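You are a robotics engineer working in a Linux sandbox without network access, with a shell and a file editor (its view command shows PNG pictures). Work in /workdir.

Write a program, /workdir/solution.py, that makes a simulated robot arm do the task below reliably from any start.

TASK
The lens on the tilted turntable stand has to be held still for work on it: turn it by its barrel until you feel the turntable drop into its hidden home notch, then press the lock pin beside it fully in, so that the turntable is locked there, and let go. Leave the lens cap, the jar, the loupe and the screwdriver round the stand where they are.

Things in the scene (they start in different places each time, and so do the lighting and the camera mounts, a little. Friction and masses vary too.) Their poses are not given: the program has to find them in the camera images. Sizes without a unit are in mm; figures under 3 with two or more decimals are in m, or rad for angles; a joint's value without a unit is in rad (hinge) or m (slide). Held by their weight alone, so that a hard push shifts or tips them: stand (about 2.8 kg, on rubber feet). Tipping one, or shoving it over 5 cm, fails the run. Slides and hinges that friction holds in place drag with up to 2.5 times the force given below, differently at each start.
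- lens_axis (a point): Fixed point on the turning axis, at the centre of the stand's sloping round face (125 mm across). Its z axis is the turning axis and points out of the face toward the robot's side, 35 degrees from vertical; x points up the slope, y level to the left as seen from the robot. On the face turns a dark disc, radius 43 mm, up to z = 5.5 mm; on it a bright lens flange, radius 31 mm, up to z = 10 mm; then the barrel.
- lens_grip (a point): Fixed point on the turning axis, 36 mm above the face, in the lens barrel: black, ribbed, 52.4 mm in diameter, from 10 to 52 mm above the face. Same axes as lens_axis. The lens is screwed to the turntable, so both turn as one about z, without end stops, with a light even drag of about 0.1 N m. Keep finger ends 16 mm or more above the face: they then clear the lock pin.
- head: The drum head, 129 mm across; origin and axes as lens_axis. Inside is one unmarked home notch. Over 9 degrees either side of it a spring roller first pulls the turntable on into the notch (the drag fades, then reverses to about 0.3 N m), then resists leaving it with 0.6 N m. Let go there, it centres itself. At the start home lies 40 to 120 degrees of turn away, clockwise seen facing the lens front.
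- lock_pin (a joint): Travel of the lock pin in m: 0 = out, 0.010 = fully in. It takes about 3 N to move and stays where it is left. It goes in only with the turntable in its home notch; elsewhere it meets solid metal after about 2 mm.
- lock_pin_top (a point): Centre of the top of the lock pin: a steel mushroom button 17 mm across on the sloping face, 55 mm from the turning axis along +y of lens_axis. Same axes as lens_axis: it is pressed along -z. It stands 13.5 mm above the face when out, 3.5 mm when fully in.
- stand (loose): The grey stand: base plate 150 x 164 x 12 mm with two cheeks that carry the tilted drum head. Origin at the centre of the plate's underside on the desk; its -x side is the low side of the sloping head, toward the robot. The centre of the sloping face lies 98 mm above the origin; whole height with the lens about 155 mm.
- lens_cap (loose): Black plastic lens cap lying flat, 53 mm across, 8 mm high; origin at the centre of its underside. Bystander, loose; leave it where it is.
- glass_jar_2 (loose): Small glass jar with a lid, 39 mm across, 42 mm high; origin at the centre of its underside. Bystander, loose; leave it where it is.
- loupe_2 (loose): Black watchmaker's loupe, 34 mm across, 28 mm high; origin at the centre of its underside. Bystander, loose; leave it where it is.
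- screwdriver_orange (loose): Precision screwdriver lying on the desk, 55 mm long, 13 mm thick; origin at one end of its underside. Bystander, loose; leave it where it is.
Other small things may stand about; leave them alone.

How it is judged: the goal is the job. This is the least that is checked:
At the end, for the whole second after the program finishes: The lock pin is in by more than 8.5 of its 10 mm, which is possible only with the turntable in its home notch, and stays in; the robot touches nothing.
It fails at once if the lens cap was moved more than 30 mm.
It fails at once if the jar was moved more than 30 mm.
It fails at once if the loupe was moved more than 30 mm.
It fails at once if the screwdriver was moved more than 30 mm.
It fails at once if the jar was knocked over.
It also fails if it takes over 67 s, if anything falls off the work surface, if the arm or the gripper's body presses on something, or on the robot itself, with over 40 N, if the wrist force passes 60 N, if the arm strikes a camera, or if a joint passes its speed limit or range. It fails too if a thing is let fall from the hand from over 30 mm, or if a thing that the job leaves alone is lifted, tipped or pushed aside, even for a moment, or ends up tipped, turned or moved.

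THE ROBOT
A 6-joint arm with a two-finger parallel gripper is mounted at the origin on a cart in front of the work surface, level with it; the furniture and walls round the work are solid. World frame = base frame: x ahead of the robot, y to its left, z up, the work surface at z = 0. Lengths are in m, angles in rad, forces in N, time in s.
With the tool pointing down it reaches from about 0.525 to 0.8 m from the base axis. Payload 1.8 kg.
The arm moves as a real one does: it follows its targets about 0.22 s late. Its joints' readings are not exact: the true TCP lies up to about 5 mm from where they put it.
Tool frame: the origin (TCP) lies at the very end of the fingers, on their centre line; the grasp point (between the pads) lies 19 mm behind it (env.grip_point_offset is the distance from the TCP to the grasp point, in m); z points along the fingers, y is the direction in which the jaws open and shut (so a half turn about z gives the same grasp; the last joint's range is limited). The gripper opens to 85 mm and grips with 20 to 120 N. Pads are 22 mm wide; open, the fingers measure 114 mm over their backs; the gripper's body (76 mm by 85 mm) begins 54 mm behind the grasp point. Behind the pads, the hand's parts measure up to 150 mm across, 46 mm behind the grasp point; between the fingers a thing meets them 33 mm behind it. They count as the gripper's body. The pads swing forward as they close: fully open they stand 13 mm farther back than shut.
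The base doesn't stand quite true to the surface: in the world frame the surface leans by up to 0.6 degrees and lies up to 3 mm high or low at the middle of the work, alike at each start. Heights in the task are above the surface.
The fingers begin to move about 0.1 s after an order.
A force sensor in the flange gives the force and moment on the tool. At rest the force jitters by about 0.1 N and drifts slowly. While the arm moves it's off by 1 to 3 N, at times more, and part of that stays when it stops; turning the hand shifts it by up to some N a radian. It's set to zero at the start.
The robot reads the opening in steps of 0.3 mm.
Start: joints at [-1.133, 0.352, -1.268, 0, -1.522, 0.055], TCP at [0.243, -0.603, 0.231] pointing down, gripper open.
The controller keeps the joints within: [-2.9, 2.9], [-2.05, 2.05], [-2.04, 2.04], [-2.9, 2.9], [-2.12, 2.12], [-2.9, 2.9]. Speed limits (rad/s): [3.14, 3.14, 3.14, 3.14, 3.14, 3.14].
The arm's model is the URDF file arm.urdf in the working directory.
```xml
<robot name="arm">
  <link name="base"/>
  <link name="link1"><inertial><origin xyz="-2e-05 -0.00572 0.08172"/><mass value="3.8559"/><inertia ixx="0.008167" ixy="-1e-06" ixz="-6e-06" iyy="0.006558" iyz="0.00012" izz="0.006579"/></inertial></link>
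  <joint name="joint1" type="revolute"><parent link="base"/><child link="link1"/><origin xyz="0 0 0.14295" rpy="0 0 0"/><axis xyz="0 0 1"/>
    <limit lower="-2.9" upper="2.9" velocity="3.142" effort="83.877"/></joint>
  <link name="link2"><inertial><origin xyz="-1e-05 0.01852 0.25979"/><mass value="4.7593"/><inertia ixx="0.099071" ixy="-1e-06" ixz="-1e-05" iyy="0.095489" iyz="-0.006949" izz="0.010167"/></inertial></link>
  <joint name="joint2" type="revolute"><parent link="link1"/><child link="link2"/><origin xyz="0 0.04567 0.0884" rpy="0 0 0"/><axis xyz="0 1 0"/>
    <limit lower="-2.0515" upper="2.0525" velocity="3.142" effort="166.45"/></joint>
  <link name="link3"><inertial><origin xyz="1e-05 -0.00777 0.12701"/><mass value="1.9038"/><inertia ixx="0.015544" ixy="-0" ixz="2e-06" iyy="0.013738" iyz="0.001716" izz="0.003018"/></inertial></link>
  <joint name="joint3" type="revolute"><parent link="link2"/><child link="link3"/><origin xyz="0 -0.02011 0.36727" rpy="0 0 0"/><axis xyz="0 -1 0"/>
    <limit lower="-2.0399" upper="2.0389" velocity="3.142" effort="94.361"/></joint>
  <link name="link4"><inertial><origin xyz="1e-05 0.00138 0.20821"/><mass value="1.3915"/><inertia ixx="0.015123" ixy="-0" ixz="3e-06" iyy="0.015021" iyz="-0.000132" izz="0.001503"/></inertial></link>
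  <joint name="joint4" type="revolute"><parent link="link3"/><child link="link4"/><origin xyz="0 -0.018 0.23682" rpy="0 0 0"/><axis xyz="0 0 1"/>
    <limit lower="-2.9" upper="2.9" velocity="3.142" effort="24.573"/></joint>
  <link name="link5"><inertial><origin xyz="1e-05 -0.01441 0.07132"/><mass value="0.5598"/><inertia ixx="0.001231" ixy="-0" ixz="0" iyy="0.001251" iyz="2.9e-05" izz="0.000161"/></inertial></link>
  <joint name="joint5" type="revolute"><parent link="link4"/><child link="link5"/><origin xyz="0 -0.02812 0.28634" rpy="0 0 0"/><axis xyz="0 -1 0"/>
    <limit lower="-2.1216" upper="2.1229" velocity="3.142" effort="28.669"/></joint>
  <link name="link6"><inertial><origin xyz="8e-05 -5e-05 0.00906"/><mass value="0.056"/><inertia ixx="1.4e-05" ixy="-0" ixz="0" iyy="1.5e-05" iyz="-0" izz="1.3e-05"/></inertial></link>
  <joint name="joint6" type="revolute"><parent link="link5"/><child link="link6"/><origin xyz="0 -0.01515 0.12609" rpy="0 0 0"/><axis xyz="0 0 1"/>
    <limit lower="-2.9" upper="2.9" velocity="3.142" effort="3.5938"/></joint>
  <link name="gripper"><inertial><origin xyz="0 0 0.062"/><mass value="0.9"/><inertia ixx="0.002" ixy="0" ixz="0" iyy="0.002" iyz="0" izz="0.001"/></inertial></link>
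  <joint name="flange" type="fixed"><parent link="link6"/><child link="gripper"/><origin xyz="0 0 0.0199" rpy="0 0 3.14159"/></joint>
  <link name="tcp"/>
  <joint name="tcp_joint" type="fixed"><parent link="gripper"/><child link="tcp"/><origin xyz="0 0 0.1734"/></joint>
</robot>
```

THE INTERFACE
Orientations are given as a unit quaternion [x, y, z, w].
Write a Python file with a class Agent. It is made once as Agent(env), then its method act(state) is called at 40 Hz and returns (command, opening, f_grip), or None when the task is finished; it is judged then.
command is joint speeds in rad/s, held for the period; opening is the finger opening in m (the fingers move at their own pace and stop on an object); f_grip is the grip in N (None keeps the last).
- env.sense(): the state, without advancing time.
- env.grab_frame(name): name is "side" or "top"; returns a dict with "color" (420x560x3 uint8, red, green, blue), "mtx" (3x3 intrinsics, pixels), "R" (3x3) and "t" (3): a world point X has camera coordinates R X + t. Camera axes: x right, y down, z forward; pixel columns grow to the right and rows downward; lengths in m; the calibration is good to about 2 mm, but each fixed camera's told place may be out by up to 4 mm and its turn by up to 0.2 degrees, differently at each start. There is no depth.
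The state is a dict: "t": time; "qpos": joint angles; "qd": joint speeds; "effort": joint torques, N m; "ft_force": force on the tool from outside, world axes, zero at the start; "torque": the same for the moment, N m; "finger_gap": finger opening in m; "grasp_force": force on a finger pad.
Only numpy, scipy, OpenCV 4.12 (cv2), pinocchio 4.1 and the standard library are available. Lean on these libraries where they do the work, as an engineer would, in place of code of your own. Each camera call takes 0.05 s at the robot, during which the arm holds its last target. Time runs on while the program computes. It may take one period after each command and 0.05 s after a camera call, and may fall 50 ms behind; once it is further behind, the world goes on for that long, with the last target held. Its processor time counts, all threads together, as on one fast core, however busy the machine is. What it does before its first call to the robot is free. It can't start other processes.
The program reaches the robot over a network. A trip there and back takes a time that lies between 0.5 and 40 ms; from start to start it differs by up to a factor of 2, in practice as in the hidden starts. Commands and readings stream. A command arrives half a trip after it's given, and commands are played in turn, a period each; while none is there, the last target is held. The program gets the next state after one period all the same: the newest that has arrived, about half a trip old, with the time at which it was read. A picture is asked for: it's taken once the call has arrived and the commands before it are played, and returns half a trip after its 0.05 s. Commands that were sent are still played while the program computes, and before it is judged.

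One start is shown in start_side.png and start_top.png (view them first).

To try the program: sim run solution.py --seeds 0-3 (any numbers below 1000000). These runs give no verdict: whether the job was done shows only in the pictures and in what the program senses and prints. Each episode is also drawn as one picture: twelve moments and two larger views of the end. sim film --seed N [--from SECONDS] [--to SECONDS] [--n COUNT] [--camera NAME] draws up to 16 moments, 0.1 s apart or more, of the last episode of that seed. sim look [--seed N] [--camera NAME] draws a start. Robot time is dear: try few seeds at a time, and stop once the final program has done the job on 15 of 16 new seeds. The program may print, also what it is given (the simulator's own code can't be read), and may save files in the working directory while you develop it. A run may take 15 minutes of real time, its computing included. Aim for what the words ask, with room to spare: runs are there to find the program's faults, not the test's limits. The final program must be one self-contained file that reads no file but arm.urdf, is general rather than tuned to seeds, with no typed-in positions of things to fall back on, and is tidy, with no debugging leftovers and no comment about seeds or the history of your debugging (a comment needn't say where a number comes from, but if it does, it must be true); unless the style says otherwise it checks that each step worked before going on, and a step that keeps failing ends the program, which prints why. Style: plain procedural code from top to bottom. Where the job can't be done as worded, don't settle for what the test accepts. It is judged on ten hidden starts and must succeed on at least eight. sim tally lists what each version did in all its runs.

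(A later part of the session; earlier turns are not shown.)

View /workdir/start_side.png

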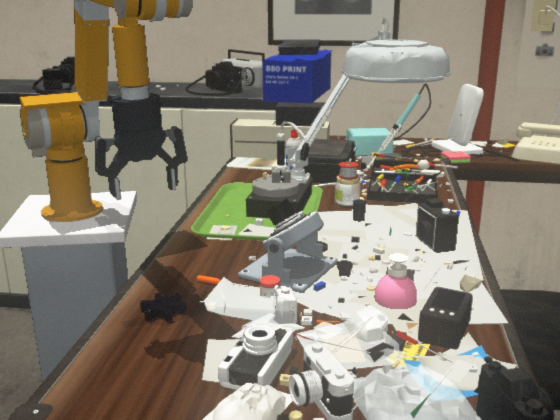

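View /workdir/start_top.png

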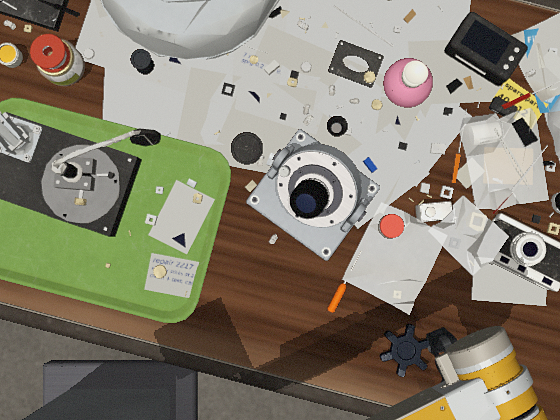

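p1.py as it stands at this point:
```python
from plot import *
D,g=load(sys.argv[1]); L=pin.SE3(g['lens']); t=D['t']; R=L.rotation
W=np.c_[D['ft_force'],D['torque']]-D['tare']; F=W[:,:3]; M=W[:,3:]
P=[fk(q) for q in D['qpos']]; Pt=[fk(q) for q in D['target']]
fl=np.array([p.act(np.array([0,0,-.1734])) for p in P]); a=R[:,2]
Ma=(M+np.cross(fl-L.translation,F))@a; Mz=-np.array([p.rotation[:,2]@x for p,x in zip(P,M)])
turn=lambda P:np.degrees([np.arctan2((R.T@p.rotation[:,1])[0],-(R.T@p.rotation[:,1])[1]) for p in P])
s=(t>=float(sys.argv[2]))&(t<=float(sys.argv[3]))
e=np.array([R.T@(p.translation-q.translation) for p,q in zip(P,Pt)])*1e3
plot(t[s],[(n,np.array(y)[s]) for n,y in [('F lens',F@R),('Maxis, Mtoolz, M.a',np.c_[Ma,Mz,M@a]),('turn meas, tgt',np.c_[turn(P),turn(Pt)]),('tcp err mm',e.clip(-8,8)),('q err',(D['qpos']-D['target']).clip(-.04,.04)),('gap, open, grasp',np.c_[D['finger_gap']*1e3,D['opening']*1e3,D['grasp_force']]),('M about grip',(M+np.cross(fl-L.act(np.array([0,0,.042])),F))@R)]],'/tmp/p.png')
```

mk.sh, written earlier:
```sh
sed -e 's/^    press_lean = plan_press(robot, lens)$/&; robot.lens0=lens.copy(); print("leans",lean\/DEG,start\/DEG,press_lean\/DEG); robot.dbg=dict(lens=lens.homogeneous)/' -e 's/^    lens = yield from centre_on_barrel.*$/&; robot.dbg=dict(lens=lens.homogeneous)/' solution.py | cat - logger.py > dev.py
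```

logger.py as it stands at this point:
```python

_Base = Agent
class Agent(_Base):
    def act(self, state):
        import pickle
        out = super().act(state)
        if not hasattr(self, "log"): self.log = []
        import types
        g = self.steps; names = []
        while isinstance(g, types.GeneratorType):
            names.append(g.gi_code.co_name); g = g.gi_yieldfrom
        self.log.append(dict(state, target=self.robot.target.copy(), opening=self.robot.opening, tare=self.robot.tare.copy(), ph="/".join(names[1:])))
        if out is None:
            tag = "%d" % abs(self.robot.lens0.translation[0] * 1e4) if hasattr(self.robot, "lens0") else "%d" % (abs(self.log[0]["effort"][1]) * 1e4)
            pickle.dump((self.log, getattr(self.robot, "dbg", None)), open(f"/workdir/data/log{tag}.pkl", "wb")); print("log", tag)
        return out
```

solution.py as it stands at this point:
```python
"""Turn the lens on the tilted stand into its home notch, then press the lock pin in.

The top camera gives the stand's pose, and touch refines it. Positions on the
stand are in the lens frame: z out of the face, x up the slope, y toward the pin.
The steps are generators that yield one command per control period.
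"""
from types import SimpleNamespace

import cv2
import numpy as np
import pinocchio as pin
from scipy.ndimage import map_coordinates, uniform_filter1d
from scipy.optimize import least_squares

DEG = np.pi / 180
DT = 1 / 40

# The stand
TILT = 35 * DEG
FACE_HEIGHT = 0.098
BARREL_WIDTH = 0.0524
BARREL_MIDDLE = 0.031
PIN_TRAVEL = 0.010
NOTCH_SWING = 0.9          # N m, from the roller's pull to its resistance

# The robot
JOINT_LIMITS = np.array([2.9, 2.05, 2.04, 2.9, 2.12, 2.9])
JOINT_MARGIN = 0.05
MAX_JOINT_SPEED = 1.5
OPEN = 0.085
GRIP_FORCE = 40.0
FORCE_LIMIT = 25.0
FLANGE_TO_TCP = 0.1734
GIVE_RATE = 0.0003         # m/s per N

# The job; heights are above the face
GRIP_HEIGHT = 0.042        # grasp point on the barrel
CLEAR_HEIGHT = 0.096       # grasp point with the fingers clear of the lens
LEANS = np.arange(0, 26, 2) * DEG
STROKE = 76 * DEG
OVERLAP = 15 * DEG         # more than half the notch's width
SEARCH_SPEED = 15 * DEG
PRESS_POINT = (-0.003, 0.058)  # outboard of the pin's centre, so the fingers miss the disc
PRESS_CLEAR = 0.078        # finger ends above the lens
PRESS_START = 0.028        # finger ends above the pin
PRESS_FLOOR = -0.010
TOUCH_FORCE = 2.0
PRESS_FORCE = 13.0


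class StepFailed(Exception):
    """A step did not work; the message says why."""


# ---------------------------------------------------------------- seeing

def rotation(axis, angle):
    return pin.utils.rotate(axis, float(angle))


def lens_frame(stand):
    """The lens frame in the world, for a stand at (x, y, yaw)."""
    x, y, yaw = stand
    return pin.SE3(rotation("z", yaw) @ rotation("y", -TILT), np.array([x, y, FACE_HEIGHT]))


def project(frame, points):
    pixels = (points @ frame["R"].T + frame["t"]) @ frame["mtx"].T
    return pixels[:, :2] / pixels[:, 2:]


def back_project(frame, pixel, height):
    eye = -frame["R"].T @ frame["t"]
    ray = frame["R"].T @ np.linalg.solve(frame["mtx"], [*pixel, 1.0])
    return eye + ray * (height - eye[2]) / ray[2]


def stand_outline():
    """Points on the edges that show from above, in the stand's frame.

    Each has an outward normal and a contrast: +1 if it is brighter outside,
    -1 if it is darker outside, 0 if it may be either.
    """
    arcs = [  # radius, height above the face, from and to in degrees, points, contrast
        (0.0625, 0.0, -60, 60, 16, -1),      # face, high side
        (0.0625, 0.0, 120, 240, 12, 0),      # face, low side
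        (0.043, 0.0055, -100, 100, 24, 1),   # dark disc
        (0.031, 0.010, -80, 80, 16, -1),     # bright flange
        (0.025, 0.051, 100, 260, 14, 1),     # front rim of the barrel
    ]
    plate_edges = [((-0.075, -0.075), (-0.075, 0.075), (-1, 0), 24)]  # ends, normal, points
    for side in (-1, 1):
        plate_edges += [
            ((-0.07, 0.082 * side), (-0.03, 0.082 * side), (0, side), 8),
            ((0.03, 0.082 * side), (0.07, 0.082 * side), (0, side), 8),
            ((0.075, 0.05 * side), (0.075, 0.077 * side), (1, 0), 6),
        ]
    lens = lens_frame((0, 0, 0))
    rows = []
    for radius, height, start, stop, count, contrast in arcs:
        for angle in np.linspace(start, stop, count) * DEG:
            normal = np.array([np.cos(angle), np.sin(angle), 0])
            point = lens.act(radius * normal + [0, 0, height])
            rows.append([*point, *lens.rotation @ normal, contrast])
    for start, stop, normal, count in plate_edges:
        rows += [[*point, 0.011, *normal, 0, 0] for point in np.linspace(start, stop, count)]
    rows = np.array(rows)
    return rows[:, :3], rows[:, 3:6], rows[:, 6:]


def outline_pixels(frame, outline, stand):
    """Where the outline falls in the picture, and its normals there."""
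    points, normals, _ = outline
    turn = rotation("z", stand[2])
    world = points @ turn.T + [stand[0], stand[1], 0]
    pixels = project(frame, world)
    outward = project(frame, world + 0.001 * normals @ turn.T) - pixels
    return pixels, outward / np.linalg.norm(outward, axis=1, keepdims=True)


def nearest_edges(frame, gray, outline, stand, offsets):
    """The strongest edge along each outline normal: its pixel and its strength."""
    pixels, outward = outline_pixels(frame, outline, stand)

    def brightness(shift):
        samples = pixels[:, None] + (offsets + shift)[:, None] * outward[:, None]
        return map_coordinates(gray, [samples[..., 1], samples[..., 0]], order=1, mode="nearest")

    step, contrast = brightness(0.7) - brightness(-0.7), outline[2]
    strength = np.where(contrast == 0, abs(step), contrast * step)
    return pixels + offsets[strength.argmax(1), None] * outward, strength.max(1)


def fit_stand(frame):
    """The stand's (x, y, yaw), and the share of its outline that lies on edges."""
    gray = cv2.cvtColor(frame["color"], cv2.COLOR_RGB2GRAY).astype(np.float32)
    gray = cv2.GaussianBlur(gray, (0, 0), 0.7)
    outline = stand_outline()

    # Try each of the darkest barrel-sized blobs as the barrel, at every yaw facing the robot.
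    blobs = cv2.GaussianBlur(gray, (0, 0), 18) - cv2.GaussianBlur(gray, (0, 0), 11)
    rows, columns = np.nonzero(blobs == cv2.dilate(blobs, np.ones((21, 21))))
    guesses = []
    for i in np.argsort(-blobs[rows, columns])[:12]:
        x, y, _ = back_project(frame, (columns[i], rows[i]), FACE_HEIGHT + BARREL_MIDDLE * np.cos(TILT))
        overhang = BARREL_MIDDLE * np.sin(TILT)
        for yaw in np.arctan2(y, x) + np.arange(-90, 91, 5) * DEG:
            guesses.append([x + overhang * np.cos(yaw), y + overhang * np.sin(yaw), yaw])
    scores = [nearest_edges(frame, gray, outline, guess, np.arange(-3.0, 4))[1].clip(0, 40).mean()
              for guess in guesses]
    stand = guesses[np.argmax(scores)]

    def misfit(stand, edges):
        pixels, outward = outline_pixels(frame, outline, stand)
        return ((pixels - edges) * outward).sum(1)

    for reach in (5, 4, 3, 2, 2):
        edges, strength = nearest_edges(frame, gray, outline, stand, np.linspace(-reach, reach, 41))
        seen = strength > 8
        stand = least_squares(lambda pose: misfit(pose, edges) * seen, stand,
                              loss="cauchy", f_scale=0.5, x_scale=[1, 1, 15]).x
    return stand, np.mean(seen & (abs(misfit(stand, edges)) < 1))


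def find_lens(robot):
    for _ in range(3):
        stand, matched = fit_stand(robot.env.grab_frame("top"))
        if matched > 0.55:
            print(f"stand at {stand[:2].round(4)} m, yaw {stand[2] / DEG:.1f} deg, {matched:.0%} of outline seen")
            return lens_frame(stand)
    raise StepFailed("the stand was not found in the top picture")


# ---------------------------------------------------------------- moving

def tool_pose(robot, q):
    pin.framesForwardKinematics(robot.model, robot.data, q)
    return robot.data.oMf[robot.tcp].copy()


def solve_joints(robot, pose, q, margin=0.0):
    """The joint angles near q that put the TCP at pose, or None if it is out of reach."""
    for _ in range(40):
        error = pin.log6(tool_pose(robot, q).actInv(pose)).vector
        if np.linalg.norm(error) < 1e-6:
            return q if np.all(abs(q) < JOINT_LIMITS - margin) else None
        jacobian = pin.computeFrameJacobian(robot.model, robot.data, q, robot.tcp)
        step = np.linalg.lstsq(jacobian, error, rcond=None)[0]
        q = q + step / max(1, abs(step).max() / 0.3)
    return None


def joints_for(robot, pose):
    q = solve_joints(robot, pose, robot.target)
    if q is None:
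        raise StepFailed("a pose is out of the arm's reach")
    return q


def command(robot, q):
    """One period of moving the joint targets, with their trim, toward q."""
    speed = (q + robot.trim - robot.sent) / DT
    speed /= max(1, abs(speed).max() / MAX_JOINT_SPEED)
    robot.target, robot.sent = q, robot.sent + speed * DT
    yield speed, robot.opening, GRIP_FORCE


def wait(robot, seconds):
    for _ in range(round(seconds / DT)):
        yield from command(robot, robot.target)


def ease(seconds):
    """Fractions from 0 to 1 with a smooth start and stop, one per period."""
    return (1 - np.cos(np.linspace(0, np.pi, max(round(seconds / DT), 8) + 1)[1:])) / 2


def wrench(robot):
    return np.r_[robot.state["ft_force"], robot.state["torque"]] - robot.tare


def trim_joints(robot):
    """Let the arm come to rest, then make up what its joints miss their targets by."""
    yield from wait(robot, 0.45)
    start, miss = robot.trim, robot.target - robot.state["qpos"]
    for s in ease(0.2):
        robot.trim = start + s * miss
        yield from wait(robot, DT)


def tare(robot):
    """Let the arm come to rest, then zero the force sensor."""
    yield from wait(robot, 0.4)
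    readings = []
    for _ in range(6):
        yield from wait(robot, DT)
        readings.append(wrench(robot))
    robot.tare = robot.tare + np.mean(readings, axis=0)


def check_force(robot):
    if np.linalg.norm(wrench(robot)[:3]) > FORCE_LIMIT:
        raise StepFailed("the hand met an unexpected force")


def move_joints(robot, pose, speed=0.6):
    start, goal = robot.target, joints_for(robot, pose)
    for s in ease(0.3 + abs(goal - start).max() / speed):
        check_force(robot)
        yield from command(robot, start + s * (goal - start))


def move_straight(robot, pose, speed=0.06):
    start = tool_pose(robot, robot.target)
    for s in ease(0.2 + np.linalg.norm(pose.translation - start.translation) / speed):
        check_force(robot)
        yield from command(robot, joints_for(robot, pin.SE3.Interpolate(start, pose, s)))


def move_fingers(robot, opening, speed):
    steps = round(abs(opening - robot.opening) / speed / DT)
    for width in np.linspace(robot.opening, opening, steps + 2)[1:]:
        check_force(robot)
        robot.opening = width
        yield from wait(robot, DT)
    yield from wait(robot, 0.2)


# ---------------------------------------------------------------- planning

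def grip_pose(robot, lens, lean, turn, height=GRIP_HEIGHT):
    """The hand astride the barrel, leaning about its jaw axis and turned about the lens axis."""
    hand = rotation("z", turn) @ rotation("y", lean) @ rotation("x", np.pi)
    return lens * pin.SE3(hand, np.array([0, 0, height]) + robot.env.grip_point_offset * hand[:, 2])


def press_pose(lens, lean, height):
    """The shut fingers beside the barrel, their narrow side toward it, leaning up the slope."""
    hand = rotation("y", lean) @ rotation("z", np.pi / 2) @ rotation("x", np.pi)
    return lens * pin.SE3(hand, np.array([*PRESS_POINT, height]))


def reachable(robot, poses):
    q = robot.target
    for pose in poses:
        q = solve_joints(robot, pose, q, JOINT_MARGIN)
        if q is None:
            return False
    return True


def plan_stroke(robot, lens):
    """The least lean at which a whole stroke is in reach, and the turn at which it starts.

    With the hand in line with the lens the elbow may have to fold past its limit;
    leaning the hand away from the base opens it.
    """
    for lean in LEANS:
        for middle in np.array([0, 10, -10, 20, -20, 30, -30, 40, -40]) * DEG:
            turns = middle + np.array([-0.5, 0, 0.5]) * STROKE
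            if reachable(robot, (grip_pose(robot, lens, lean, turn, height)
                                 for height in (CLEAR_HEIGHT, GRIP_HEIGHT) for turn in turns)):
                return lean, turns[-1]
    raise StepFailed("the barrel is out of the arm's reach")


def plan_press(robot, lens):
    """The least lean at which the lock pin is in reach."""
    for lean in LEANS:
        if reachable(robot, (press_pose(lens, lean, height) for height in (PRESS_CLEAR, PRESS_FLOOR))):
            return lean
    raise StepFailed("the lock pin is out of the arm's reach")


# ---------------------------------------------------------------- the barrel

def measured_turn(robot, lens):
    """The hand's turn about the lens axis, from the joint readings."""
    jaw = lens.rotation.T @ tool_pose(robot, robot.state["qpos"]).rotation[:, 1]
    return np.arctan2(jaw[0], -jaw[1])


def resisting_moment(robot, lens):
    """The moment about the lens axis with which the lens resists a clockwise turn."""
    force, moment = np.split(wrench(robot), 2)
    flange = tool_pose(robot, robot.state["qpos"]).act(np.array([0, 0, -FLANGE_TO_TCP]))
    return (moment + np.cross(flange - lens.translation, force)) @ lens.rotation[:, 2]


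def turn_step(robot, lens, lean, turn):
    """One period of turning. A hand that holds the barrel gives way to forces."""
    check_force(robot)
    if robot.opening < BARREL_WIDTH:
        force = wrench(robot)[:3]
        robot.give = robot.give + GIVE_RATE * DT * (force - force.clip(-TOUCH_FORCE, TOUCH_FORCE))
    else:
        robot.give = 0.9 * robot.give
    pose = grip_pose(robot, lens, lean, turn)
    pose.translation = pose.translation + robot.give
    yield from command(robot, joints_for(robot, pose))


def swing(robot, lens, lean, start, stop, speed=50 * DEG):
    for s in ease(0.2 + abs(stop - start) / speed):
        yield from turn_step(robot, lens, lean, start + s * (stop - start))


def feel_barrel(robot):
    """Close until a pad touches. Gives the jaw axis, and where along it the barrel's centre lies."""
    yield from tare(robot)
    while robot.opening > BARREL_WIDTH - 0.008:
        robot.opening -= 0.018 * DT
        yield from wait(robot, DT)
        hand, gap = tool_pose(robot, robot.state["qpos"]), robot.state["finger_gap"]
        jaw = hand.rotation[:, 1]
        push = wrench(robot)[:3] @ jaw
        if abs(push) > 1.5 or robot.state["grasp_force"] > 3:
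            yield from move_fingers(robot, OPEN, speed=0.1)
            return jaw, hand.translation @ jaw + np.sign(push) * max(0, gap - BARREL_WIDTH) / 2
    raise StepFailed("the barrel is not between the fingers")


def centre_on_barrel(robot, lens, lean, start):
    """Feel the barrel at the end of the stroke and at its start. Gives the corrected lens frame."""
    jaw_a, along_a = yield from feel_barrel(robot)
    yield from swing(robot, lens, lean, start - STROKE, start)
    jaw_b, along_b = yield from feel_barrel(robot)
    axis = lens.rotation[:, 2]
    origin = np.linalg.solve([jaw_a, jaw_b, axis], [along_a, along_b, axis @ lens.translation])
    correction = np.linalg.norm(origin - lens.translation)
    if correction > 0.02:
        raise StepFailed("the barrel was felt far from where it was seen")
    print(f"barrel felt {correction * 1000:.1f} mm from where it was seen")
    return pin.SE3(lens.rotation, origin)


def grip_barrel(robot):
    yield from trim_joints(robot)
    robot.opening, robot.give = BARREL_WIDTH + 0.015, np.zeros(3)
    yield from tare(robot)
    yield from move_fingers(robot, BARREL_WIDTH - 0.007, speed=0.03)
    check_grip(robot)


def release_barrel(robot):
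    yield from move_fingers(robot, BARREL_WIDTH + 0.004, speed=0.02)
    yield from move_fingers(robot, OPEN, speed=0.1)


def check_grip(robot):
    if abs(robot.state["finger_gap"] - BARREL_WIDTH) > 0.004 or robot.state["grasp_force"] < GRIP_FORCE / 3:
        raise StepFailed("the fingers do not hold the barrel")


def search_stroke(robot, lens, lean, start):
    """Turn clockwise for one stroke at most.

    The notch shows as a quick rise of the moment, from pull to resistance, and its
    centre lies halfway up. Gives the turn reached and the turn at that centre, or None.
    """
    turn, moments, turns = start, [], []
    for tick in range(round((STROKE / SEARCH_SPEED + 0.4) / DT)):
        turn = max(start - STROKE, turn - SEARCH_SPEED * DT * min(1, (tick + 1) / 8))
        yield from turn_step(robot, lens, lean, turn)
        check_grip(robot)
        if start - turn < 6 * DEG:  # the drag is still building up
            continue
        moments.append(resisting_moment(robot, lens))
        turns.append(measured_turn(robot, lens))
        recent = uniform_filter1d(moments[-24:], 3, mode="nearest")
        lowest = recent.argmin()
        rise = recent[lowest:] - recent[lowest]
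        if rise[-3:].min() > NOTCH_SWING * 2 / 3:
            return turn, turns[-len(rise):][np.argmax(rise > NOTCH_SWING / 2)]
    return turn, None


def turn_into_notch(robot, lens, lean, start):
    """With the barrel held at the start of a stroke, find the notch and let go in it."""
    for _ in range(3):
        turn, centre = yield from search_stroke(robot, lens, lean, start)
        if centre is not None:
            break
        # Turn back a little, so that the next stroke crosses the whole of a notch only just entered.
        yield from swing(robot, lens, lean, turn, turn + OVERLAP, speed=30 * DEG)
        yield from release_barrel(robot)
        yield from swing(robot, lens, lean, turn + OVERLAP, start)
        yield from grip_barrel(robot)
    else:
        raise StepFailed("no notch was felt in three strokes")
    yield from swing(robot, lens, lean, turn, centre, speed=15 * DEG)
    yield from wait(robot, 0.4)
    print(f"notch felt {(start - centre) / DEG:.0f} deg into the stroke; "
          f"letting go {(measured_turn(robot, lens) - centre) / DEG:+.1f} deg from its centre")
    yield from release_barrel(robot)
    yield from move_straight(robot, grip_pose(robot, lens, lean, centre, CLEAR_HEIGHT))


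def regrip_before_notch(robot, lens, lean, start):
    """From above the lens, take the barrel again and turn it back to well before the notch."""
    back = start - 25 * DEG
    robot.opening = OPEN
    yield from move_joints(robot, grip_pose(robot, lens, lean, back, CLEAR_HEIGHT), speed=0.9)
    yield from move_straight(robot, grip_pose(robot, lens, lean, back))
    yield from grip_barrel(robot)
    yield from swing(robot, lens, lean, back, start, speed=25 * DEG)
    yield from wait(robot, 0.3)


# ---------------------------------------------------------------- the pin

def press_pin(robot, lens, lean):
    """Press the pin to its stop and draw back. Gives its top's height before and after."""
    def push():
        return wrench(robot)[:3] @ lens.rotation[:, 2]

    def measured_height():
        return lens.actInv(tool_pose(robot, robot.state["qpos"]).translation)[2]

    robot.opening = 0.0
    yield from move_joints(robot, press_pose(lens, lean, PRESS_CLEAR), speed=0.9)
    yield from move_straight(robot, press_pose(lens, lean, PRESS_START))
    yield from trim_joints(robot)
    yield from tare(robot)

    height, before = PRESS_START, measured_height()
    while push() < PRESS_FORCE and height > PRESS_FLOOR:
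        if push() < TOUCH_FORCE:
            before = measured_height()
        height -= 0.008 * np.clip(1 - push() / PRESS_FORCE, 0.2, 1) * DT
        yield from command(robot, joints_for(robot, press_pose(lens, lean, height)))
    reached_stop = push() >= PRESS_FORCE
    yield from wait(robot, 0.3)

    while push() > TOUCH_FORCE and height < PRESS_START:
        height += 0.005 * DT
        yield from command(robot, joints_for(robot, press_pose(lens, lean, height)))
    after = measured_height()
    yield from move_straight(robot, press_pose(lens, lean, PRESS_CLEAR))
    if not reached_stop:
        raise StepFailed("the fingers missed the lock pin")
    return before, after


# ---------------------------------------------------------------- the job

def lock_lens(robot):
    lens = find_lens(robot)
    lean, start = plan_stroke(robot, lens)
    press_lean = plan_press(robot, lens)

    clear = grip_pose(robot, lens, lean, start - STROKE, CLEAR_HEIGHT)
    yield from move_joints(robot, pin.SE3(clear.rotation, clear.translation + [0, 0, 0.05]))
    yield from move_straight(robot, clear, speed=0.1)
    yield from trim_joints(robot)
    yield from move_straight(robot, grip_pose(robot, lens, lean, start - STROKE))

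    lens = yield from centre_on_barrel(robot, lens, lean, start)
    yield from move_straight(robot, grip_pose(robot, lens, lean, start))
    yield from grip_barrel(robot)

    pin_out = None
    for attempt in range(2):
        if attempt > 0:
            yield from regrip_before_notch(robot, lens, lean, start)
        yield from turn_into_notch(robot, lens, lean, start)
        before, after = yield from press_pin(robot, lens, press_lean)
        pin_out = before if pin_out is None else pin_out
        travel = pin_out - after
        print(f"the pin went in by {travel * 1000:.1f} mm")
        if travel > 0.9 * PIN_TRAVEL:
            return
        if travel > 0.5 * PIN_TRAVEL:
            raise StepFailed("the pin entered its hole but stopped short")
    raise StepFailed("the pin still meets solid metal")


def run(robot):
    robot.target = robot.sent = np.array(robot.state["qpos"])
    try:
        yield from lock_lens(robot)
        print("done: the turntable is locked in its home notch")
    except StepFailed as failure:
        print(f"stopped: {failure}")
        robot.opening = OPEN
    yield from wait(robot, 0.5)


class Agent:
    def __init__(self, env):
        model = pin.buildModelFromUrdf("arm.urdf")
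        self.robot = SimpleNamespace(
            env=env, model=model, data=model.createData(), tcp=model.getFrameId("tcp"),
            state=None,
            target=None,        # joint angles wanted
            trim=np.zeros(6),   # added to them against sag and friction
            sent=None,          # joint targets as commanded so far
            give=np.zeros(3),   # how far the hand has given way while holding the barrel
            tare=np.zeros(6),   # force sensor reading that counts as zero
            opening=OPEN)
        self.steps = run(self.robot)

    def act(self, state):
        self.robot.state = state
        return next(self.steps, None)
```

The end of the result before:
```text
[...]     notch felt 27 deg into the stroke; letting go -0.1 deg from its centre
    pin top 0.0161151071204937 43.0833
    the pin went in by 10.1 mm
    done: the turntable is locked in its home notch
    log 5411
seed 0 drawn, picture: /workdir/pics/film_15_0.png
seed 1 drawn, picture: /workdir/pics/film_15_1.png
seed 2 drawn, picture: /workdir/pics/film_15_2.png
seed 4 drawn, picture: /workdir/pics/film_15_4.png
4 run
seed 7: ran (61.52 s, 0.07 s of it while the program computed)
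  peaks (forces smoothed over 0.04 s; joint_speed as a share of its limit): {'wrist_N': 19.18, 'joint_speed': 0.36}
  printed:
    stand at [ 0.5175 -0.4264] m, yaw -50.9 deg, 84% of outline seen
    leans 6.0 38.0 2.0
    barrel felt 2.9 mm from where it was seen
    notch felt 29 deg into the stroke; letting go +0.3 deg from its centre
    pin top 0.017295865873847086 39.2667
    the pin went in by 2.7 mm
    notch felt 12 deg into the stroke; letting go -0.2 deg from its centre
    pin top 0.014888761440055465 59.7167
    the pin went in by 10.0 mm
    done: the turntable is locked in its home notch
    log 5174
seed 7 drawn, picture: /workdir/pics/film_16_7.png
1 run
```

```bash
cd /workdir; python3 p1.py 5174 0 70; cp /tmp/p.png /tmp/pa.png; python3 p1.py 4872 0 70; sim tally; cat solution.py | sed -n '1,70p'
```

View /tmp/pa.png

View /tmp/p.png

```text
version 1, grab.py: 8 runs, on seeds 0-7; peak wrist force 0 N, highest fall 0 mm, largest shift of a thing to be left alone 0 mm
version 2, exp1.py: 1 runs, on seeds 3; peak wrist force 19 N, highest fall 0 mm, largest shift of a thing to be left alone 0 mm
version 3, dev.py: 2 runs, on seeds 3,5; peak wrist force 22 N, highest fall 0 mm, largest shift of a thing to be left alone 0 mm
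version 4, dev.py: 4 runs, on seeds 0-2,4; peak wrist force 17 N, highest fall 0 mm, largest shift of a thing to be left alone 0 mm
version 5, fault.py: 1 runs, on seeds 7; peak wrist force 19 N, highest fall 0 mm, largest shift of a thing to be left alone 0 mm
The program as it stands hasn't run.
"""Turn the lens on the tilted stand into its home notch, then press the lock pin in.

The top camera gives the stand's pose, and touch refines it. Positions on the
stand are in the lens frame: z out of the face, x up the slope, y toward the pin.
The steps are generators that yield one command per control period.
"""
from types import SimpleNamespace

import cv2
import numpy as np
import pinocchio as pin
from scipy.ndimage import map_coordinates, uniform_filter1d
from scipy.optimize import least_squares

DEG = np.pi / 180
DT = 1 / 40

# The stand
TILT = 35 * DEG
FACE_HEIGHT = 0.098
BARREL_WIDTH = 0.0524
BARREL_MIDDLE = 0.031
PIN_TRAVEL = 0.010
NOTCH_SWING = 0.9          # N m, from the roller's pull to its resistance

# The robot
JOINT_LIMITS = np.array([2.9, 2.05, 2.04, 2.9, 2.12, 2.9])
JOINT_MARGIN = 0.05
MAX_JOINT_SPEED = 1.5
OPEN = 0.085
GRIP_FORCE = 40.0
FORCE_LIMIT = 25.0
FLANGE_TO_TCP = 0.1734
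GIVE_RATE = 0.0003         # m/s per N

# The job; heights are above the face
GRIP_HEIGHT = 0.042        # grasp point on the barrel
CLEAR_HEIGHT = 0.096       # grasp point with the fingers clear of the lens
LEANS = np.arange(0, 26, 2) * DEG
STROKE = 76 * DEG
OVERLAP = 15 * DEG         # more than half the notch's width
SEARCH_SPEED = 15 * DEG
PRESS_POINT = (-0.003, 0.058)  # outboard of the pin's centre, so the fingers miss the disc
PRESS_CLEAR = 0.078        # finger ends above the lens
PRESS_START = 0.028        # finger ends above the pin
PRESS_FLOOR = -0.010
TOUCH_FORCE = 2.0
PRESS_FORCE = 13.0


class StepFailed(Exception):
    """A step did not work; the message says why."""


# ---------------------------------------------------------------- seeing

def rotation(axis, angle):
    return pin.utils.rotate(axis, float(angle))


def lens_frame(stand):
    """The lens frame in the world, for a stand at (x, y, yaw)."""
    x, y, yaw = stand
    return pin.SE3(rotation("z", yaw) @ rotation("y", -TILT), np.array([x, y, FACE_HEIGHT]))


def project(frame, points):
    pixels = (points @ frame["R"].T + frame["t"]) @ frame["mtx"].T
    return pixels[:, :2] / pixels[:, 2:]
```

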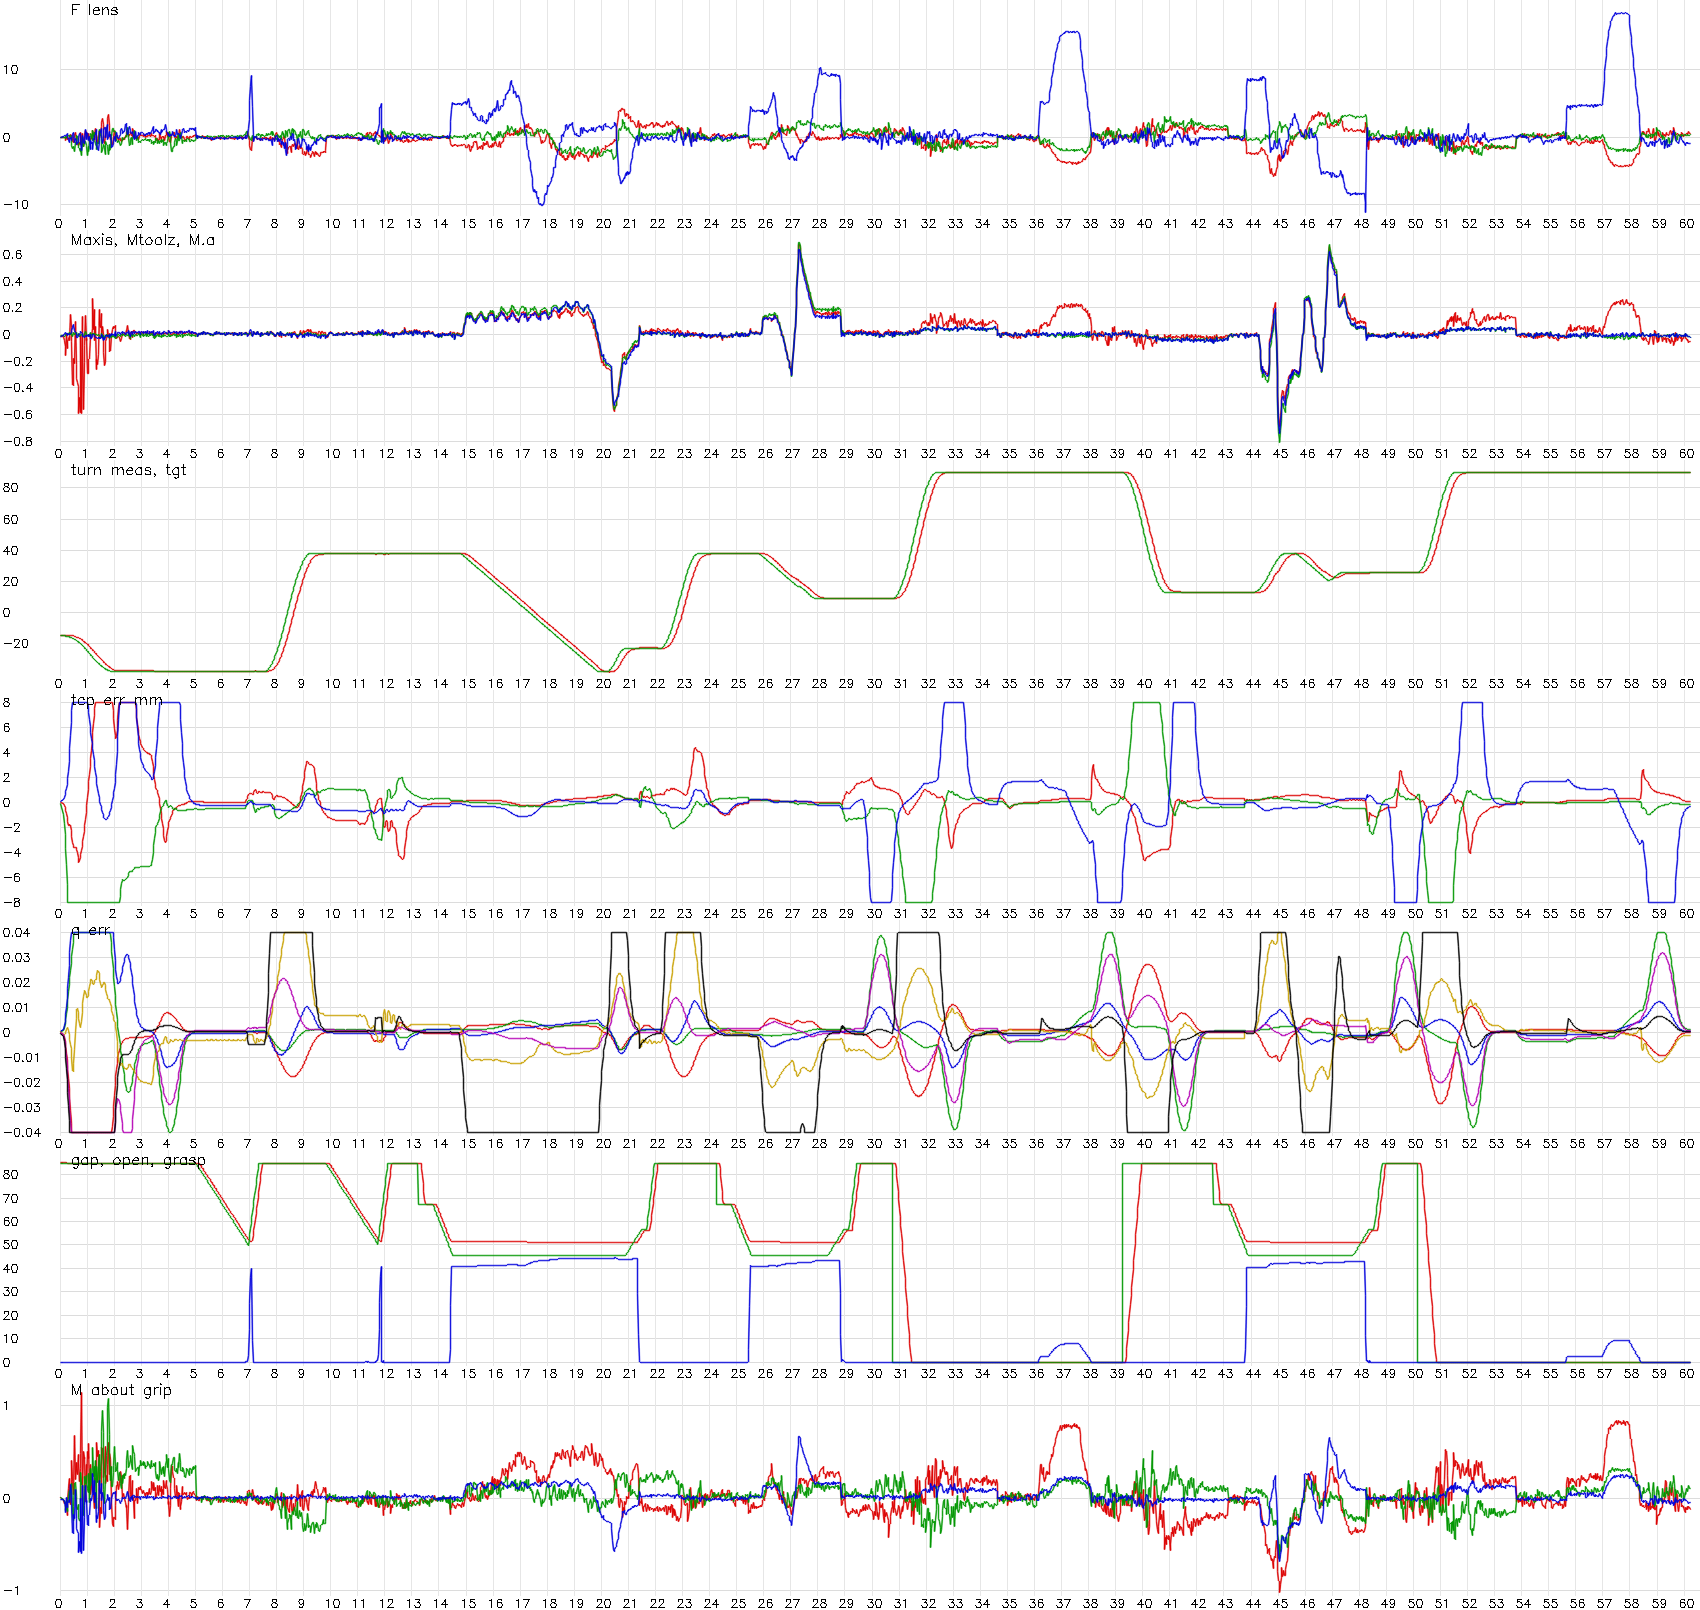

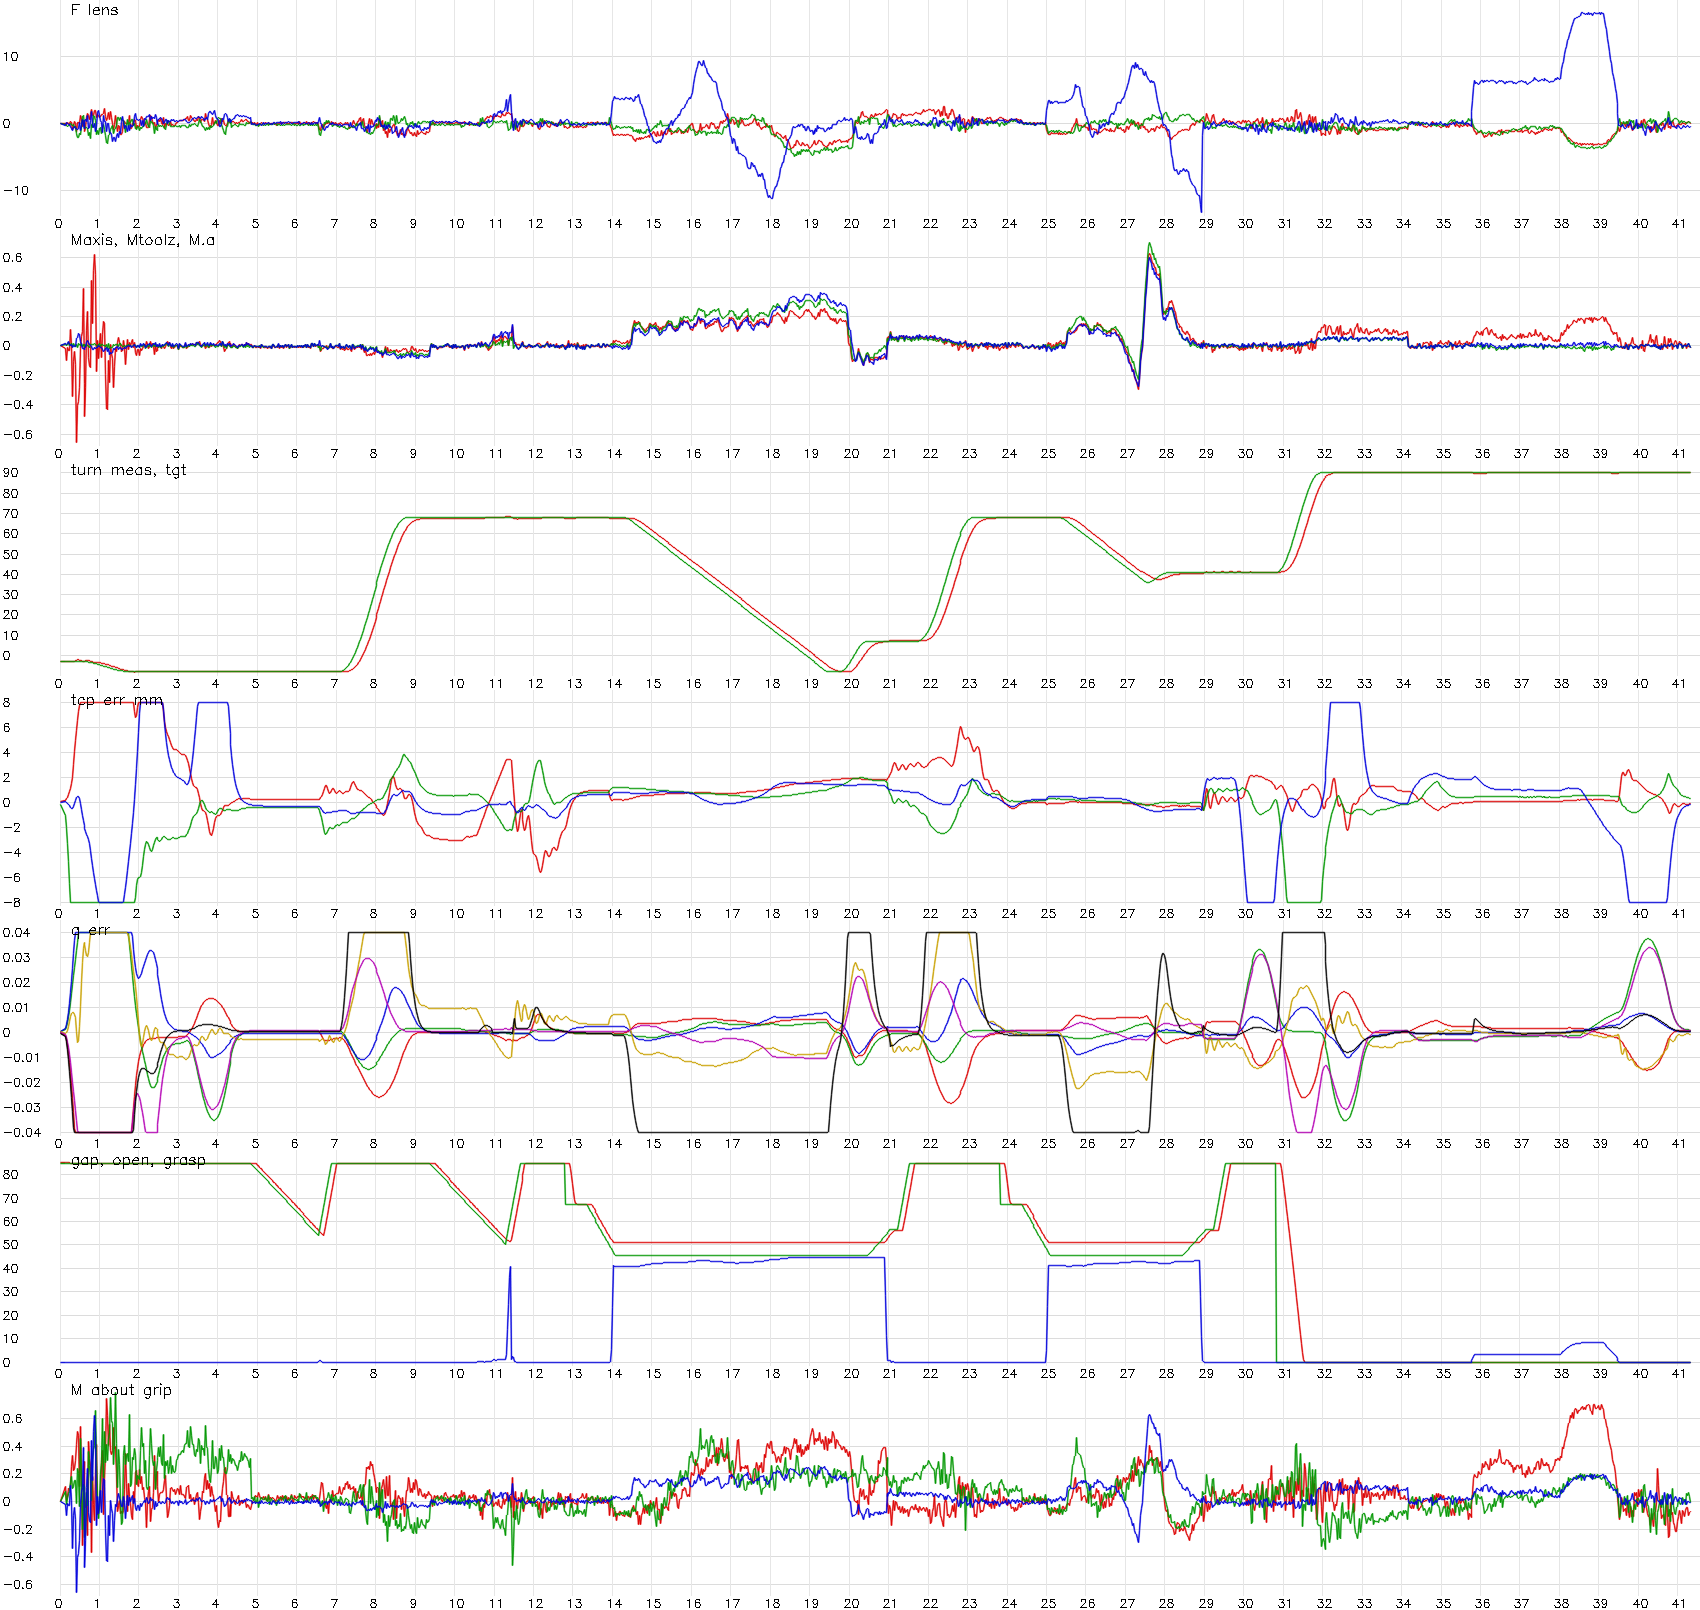

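```bash
cd /workdir; python3 - <<'E'
s=open('solution.py').read()
def rep(a,b):
    global s
    assert s.count(a)==1,a
    s=s.replace(a,b)
rep("""        force = wrench(robot)[:3]
        robot.give = robot.give + GIVE_RATE * DT * (force - force.clip(-TOUCH_FORCE, TOUCH_FORCE))
""","""        force = lens.rotation.T @ wrench(robot)[:3]
        robot.give = robot.give + GIVE_RATE * DT * lens.rotation @ (force - force.clip(*HOLDING_FORCES))
""")
rep('''"""One period of turning. A hand that holds the barrel gives way to forces."""''','''"""One period of turning.

    A hand that holds the barrel gives way to keep the force on it in range: next to
    nothing sideways, and a light push inward, since a pull could rock the stand.
    """''')
rep("SEARCH_SPEED = 15 * DEG\n","SEARCH_SPEED = 15 * DEG\nHOLDING_FORCES = ([-2, -2, 4], [2, 2, 11])  # least and most, on the hand, in the lens frame\n")
open('solution.py','w').write(s)
s=open('logger.py').read()
s=s.replace("        if out is None:\n","        if out is None:\n            print('stand at end', fit_stand(self.robot.env.grab_frame('top')))\n            Fz=np.array([(l['ft_force']-l['tare'][:3])@self.robot.lens0.rotation for l in self.log if 'turn_into' in l['ph']]); print('F range',Fz.min(0),Fz.max(0))\n")
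open('logger.py','w').write(s)
E
sh mk.sh; sim run dev.py --seeds 2,3,6; python3 p1.py 4872 12 31
```

View /tmp/p.png

```text
seed 2: ran (42.9 s, 0.15 s of it while the program computed)
  peaks (forces smoothed over 0.04 s; joint_speed as a share of its limit): {'wrist_N': 17.13, 'joint_speed': 0.31}
  printed:
    stand at [ 0.4872 -0.4011] m, yaw -65.4 deg, 79% of outline seen
    leans 10.0 67.99999999999999 2.0
    barrel felt 4.4 mm from where it was seen
    notch felt 27 deg into the stroke; letting go -0.1 deg from its centre
    pin top 0.016878196118272296 40.9583
    the pin went in by 10.1 mm
    done: the turntable is locked in its home notch
    stand at end (array([ 0.48745273, -0.40109977, -1.14661167]), np.float64(0.72))
    F range [-4.27928187 -5.17500273 -1.73761351] [ 2.77378632  2.75311227 13.74391418]
    log 4872
seed 3: ran (33.53 s, 0.15 s of it while the program computed)
  peaks (forces smoothed over 0.04 s; joint_speed as a share of its limit): {'wrist_N': 16.72, 'joint_speed': 0.37}
  printed:
    stand at [ 0.4686 -0.4121] m, yaw -48.6 deg, 89% of outline seen
    leans 16.0 38.0 12.0
    barrel felt 2.2 mm from where it was seen
    notch felt 48 deg into the stroke; letting go -0.6 deg from its centre
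    pin top 0.01937358046695848 31.5917
    the pin went in by 10.2 mm
    done: the turntable is locked in its home notch
    stand at end (array([ 0.4687347 , -0.4120795 , -0.85715729]), np.float64(0.8266666666666667))
    F range [-4.98660126 -0.97472417 -2.33204427] [ 2.20494777  2.93038164 14.57287655]
    log 4685
seed 6: ran (45.99 s, 0.13 s of it while the program computed)
  peaks (forces smoothed over 0.04 s; joint_speed as a share of its limit): {'wrist_N': 17.13, 'joint_speed': 0.37}
  printed:
    stand at [ 0.5467 -0.3993] m, yaw -61.8 deg, 75% of outline seen
    leans 0.0 38.0 0.0
    barrel felt 1.7 mm from where it was seen
    notch felt 42 deg into the stroke; letting go -0.3 deg from its centre
    pin top 0.01808025423361504 44.05
    the pin went in by 10.1 mm
    done: the turntable is locked in its home notch
    stand at end (array([ 0.54708847, -0.39934717, -1.08478638]), np.float64(0.74))
    F range [-4.00547643 -4.03087256 -1.6682145 ] [ 2.81733456  3.08523957 13.5294174 ]
    log 5467
seed 2 drawn, picture: /workdir/pics/film_19_2.png
seed 3 drawn, picture: /workdir/pics/film_19_3.png
seed 6 drawn, picture: /workdir/pics/film_19_6.png
3 run
```

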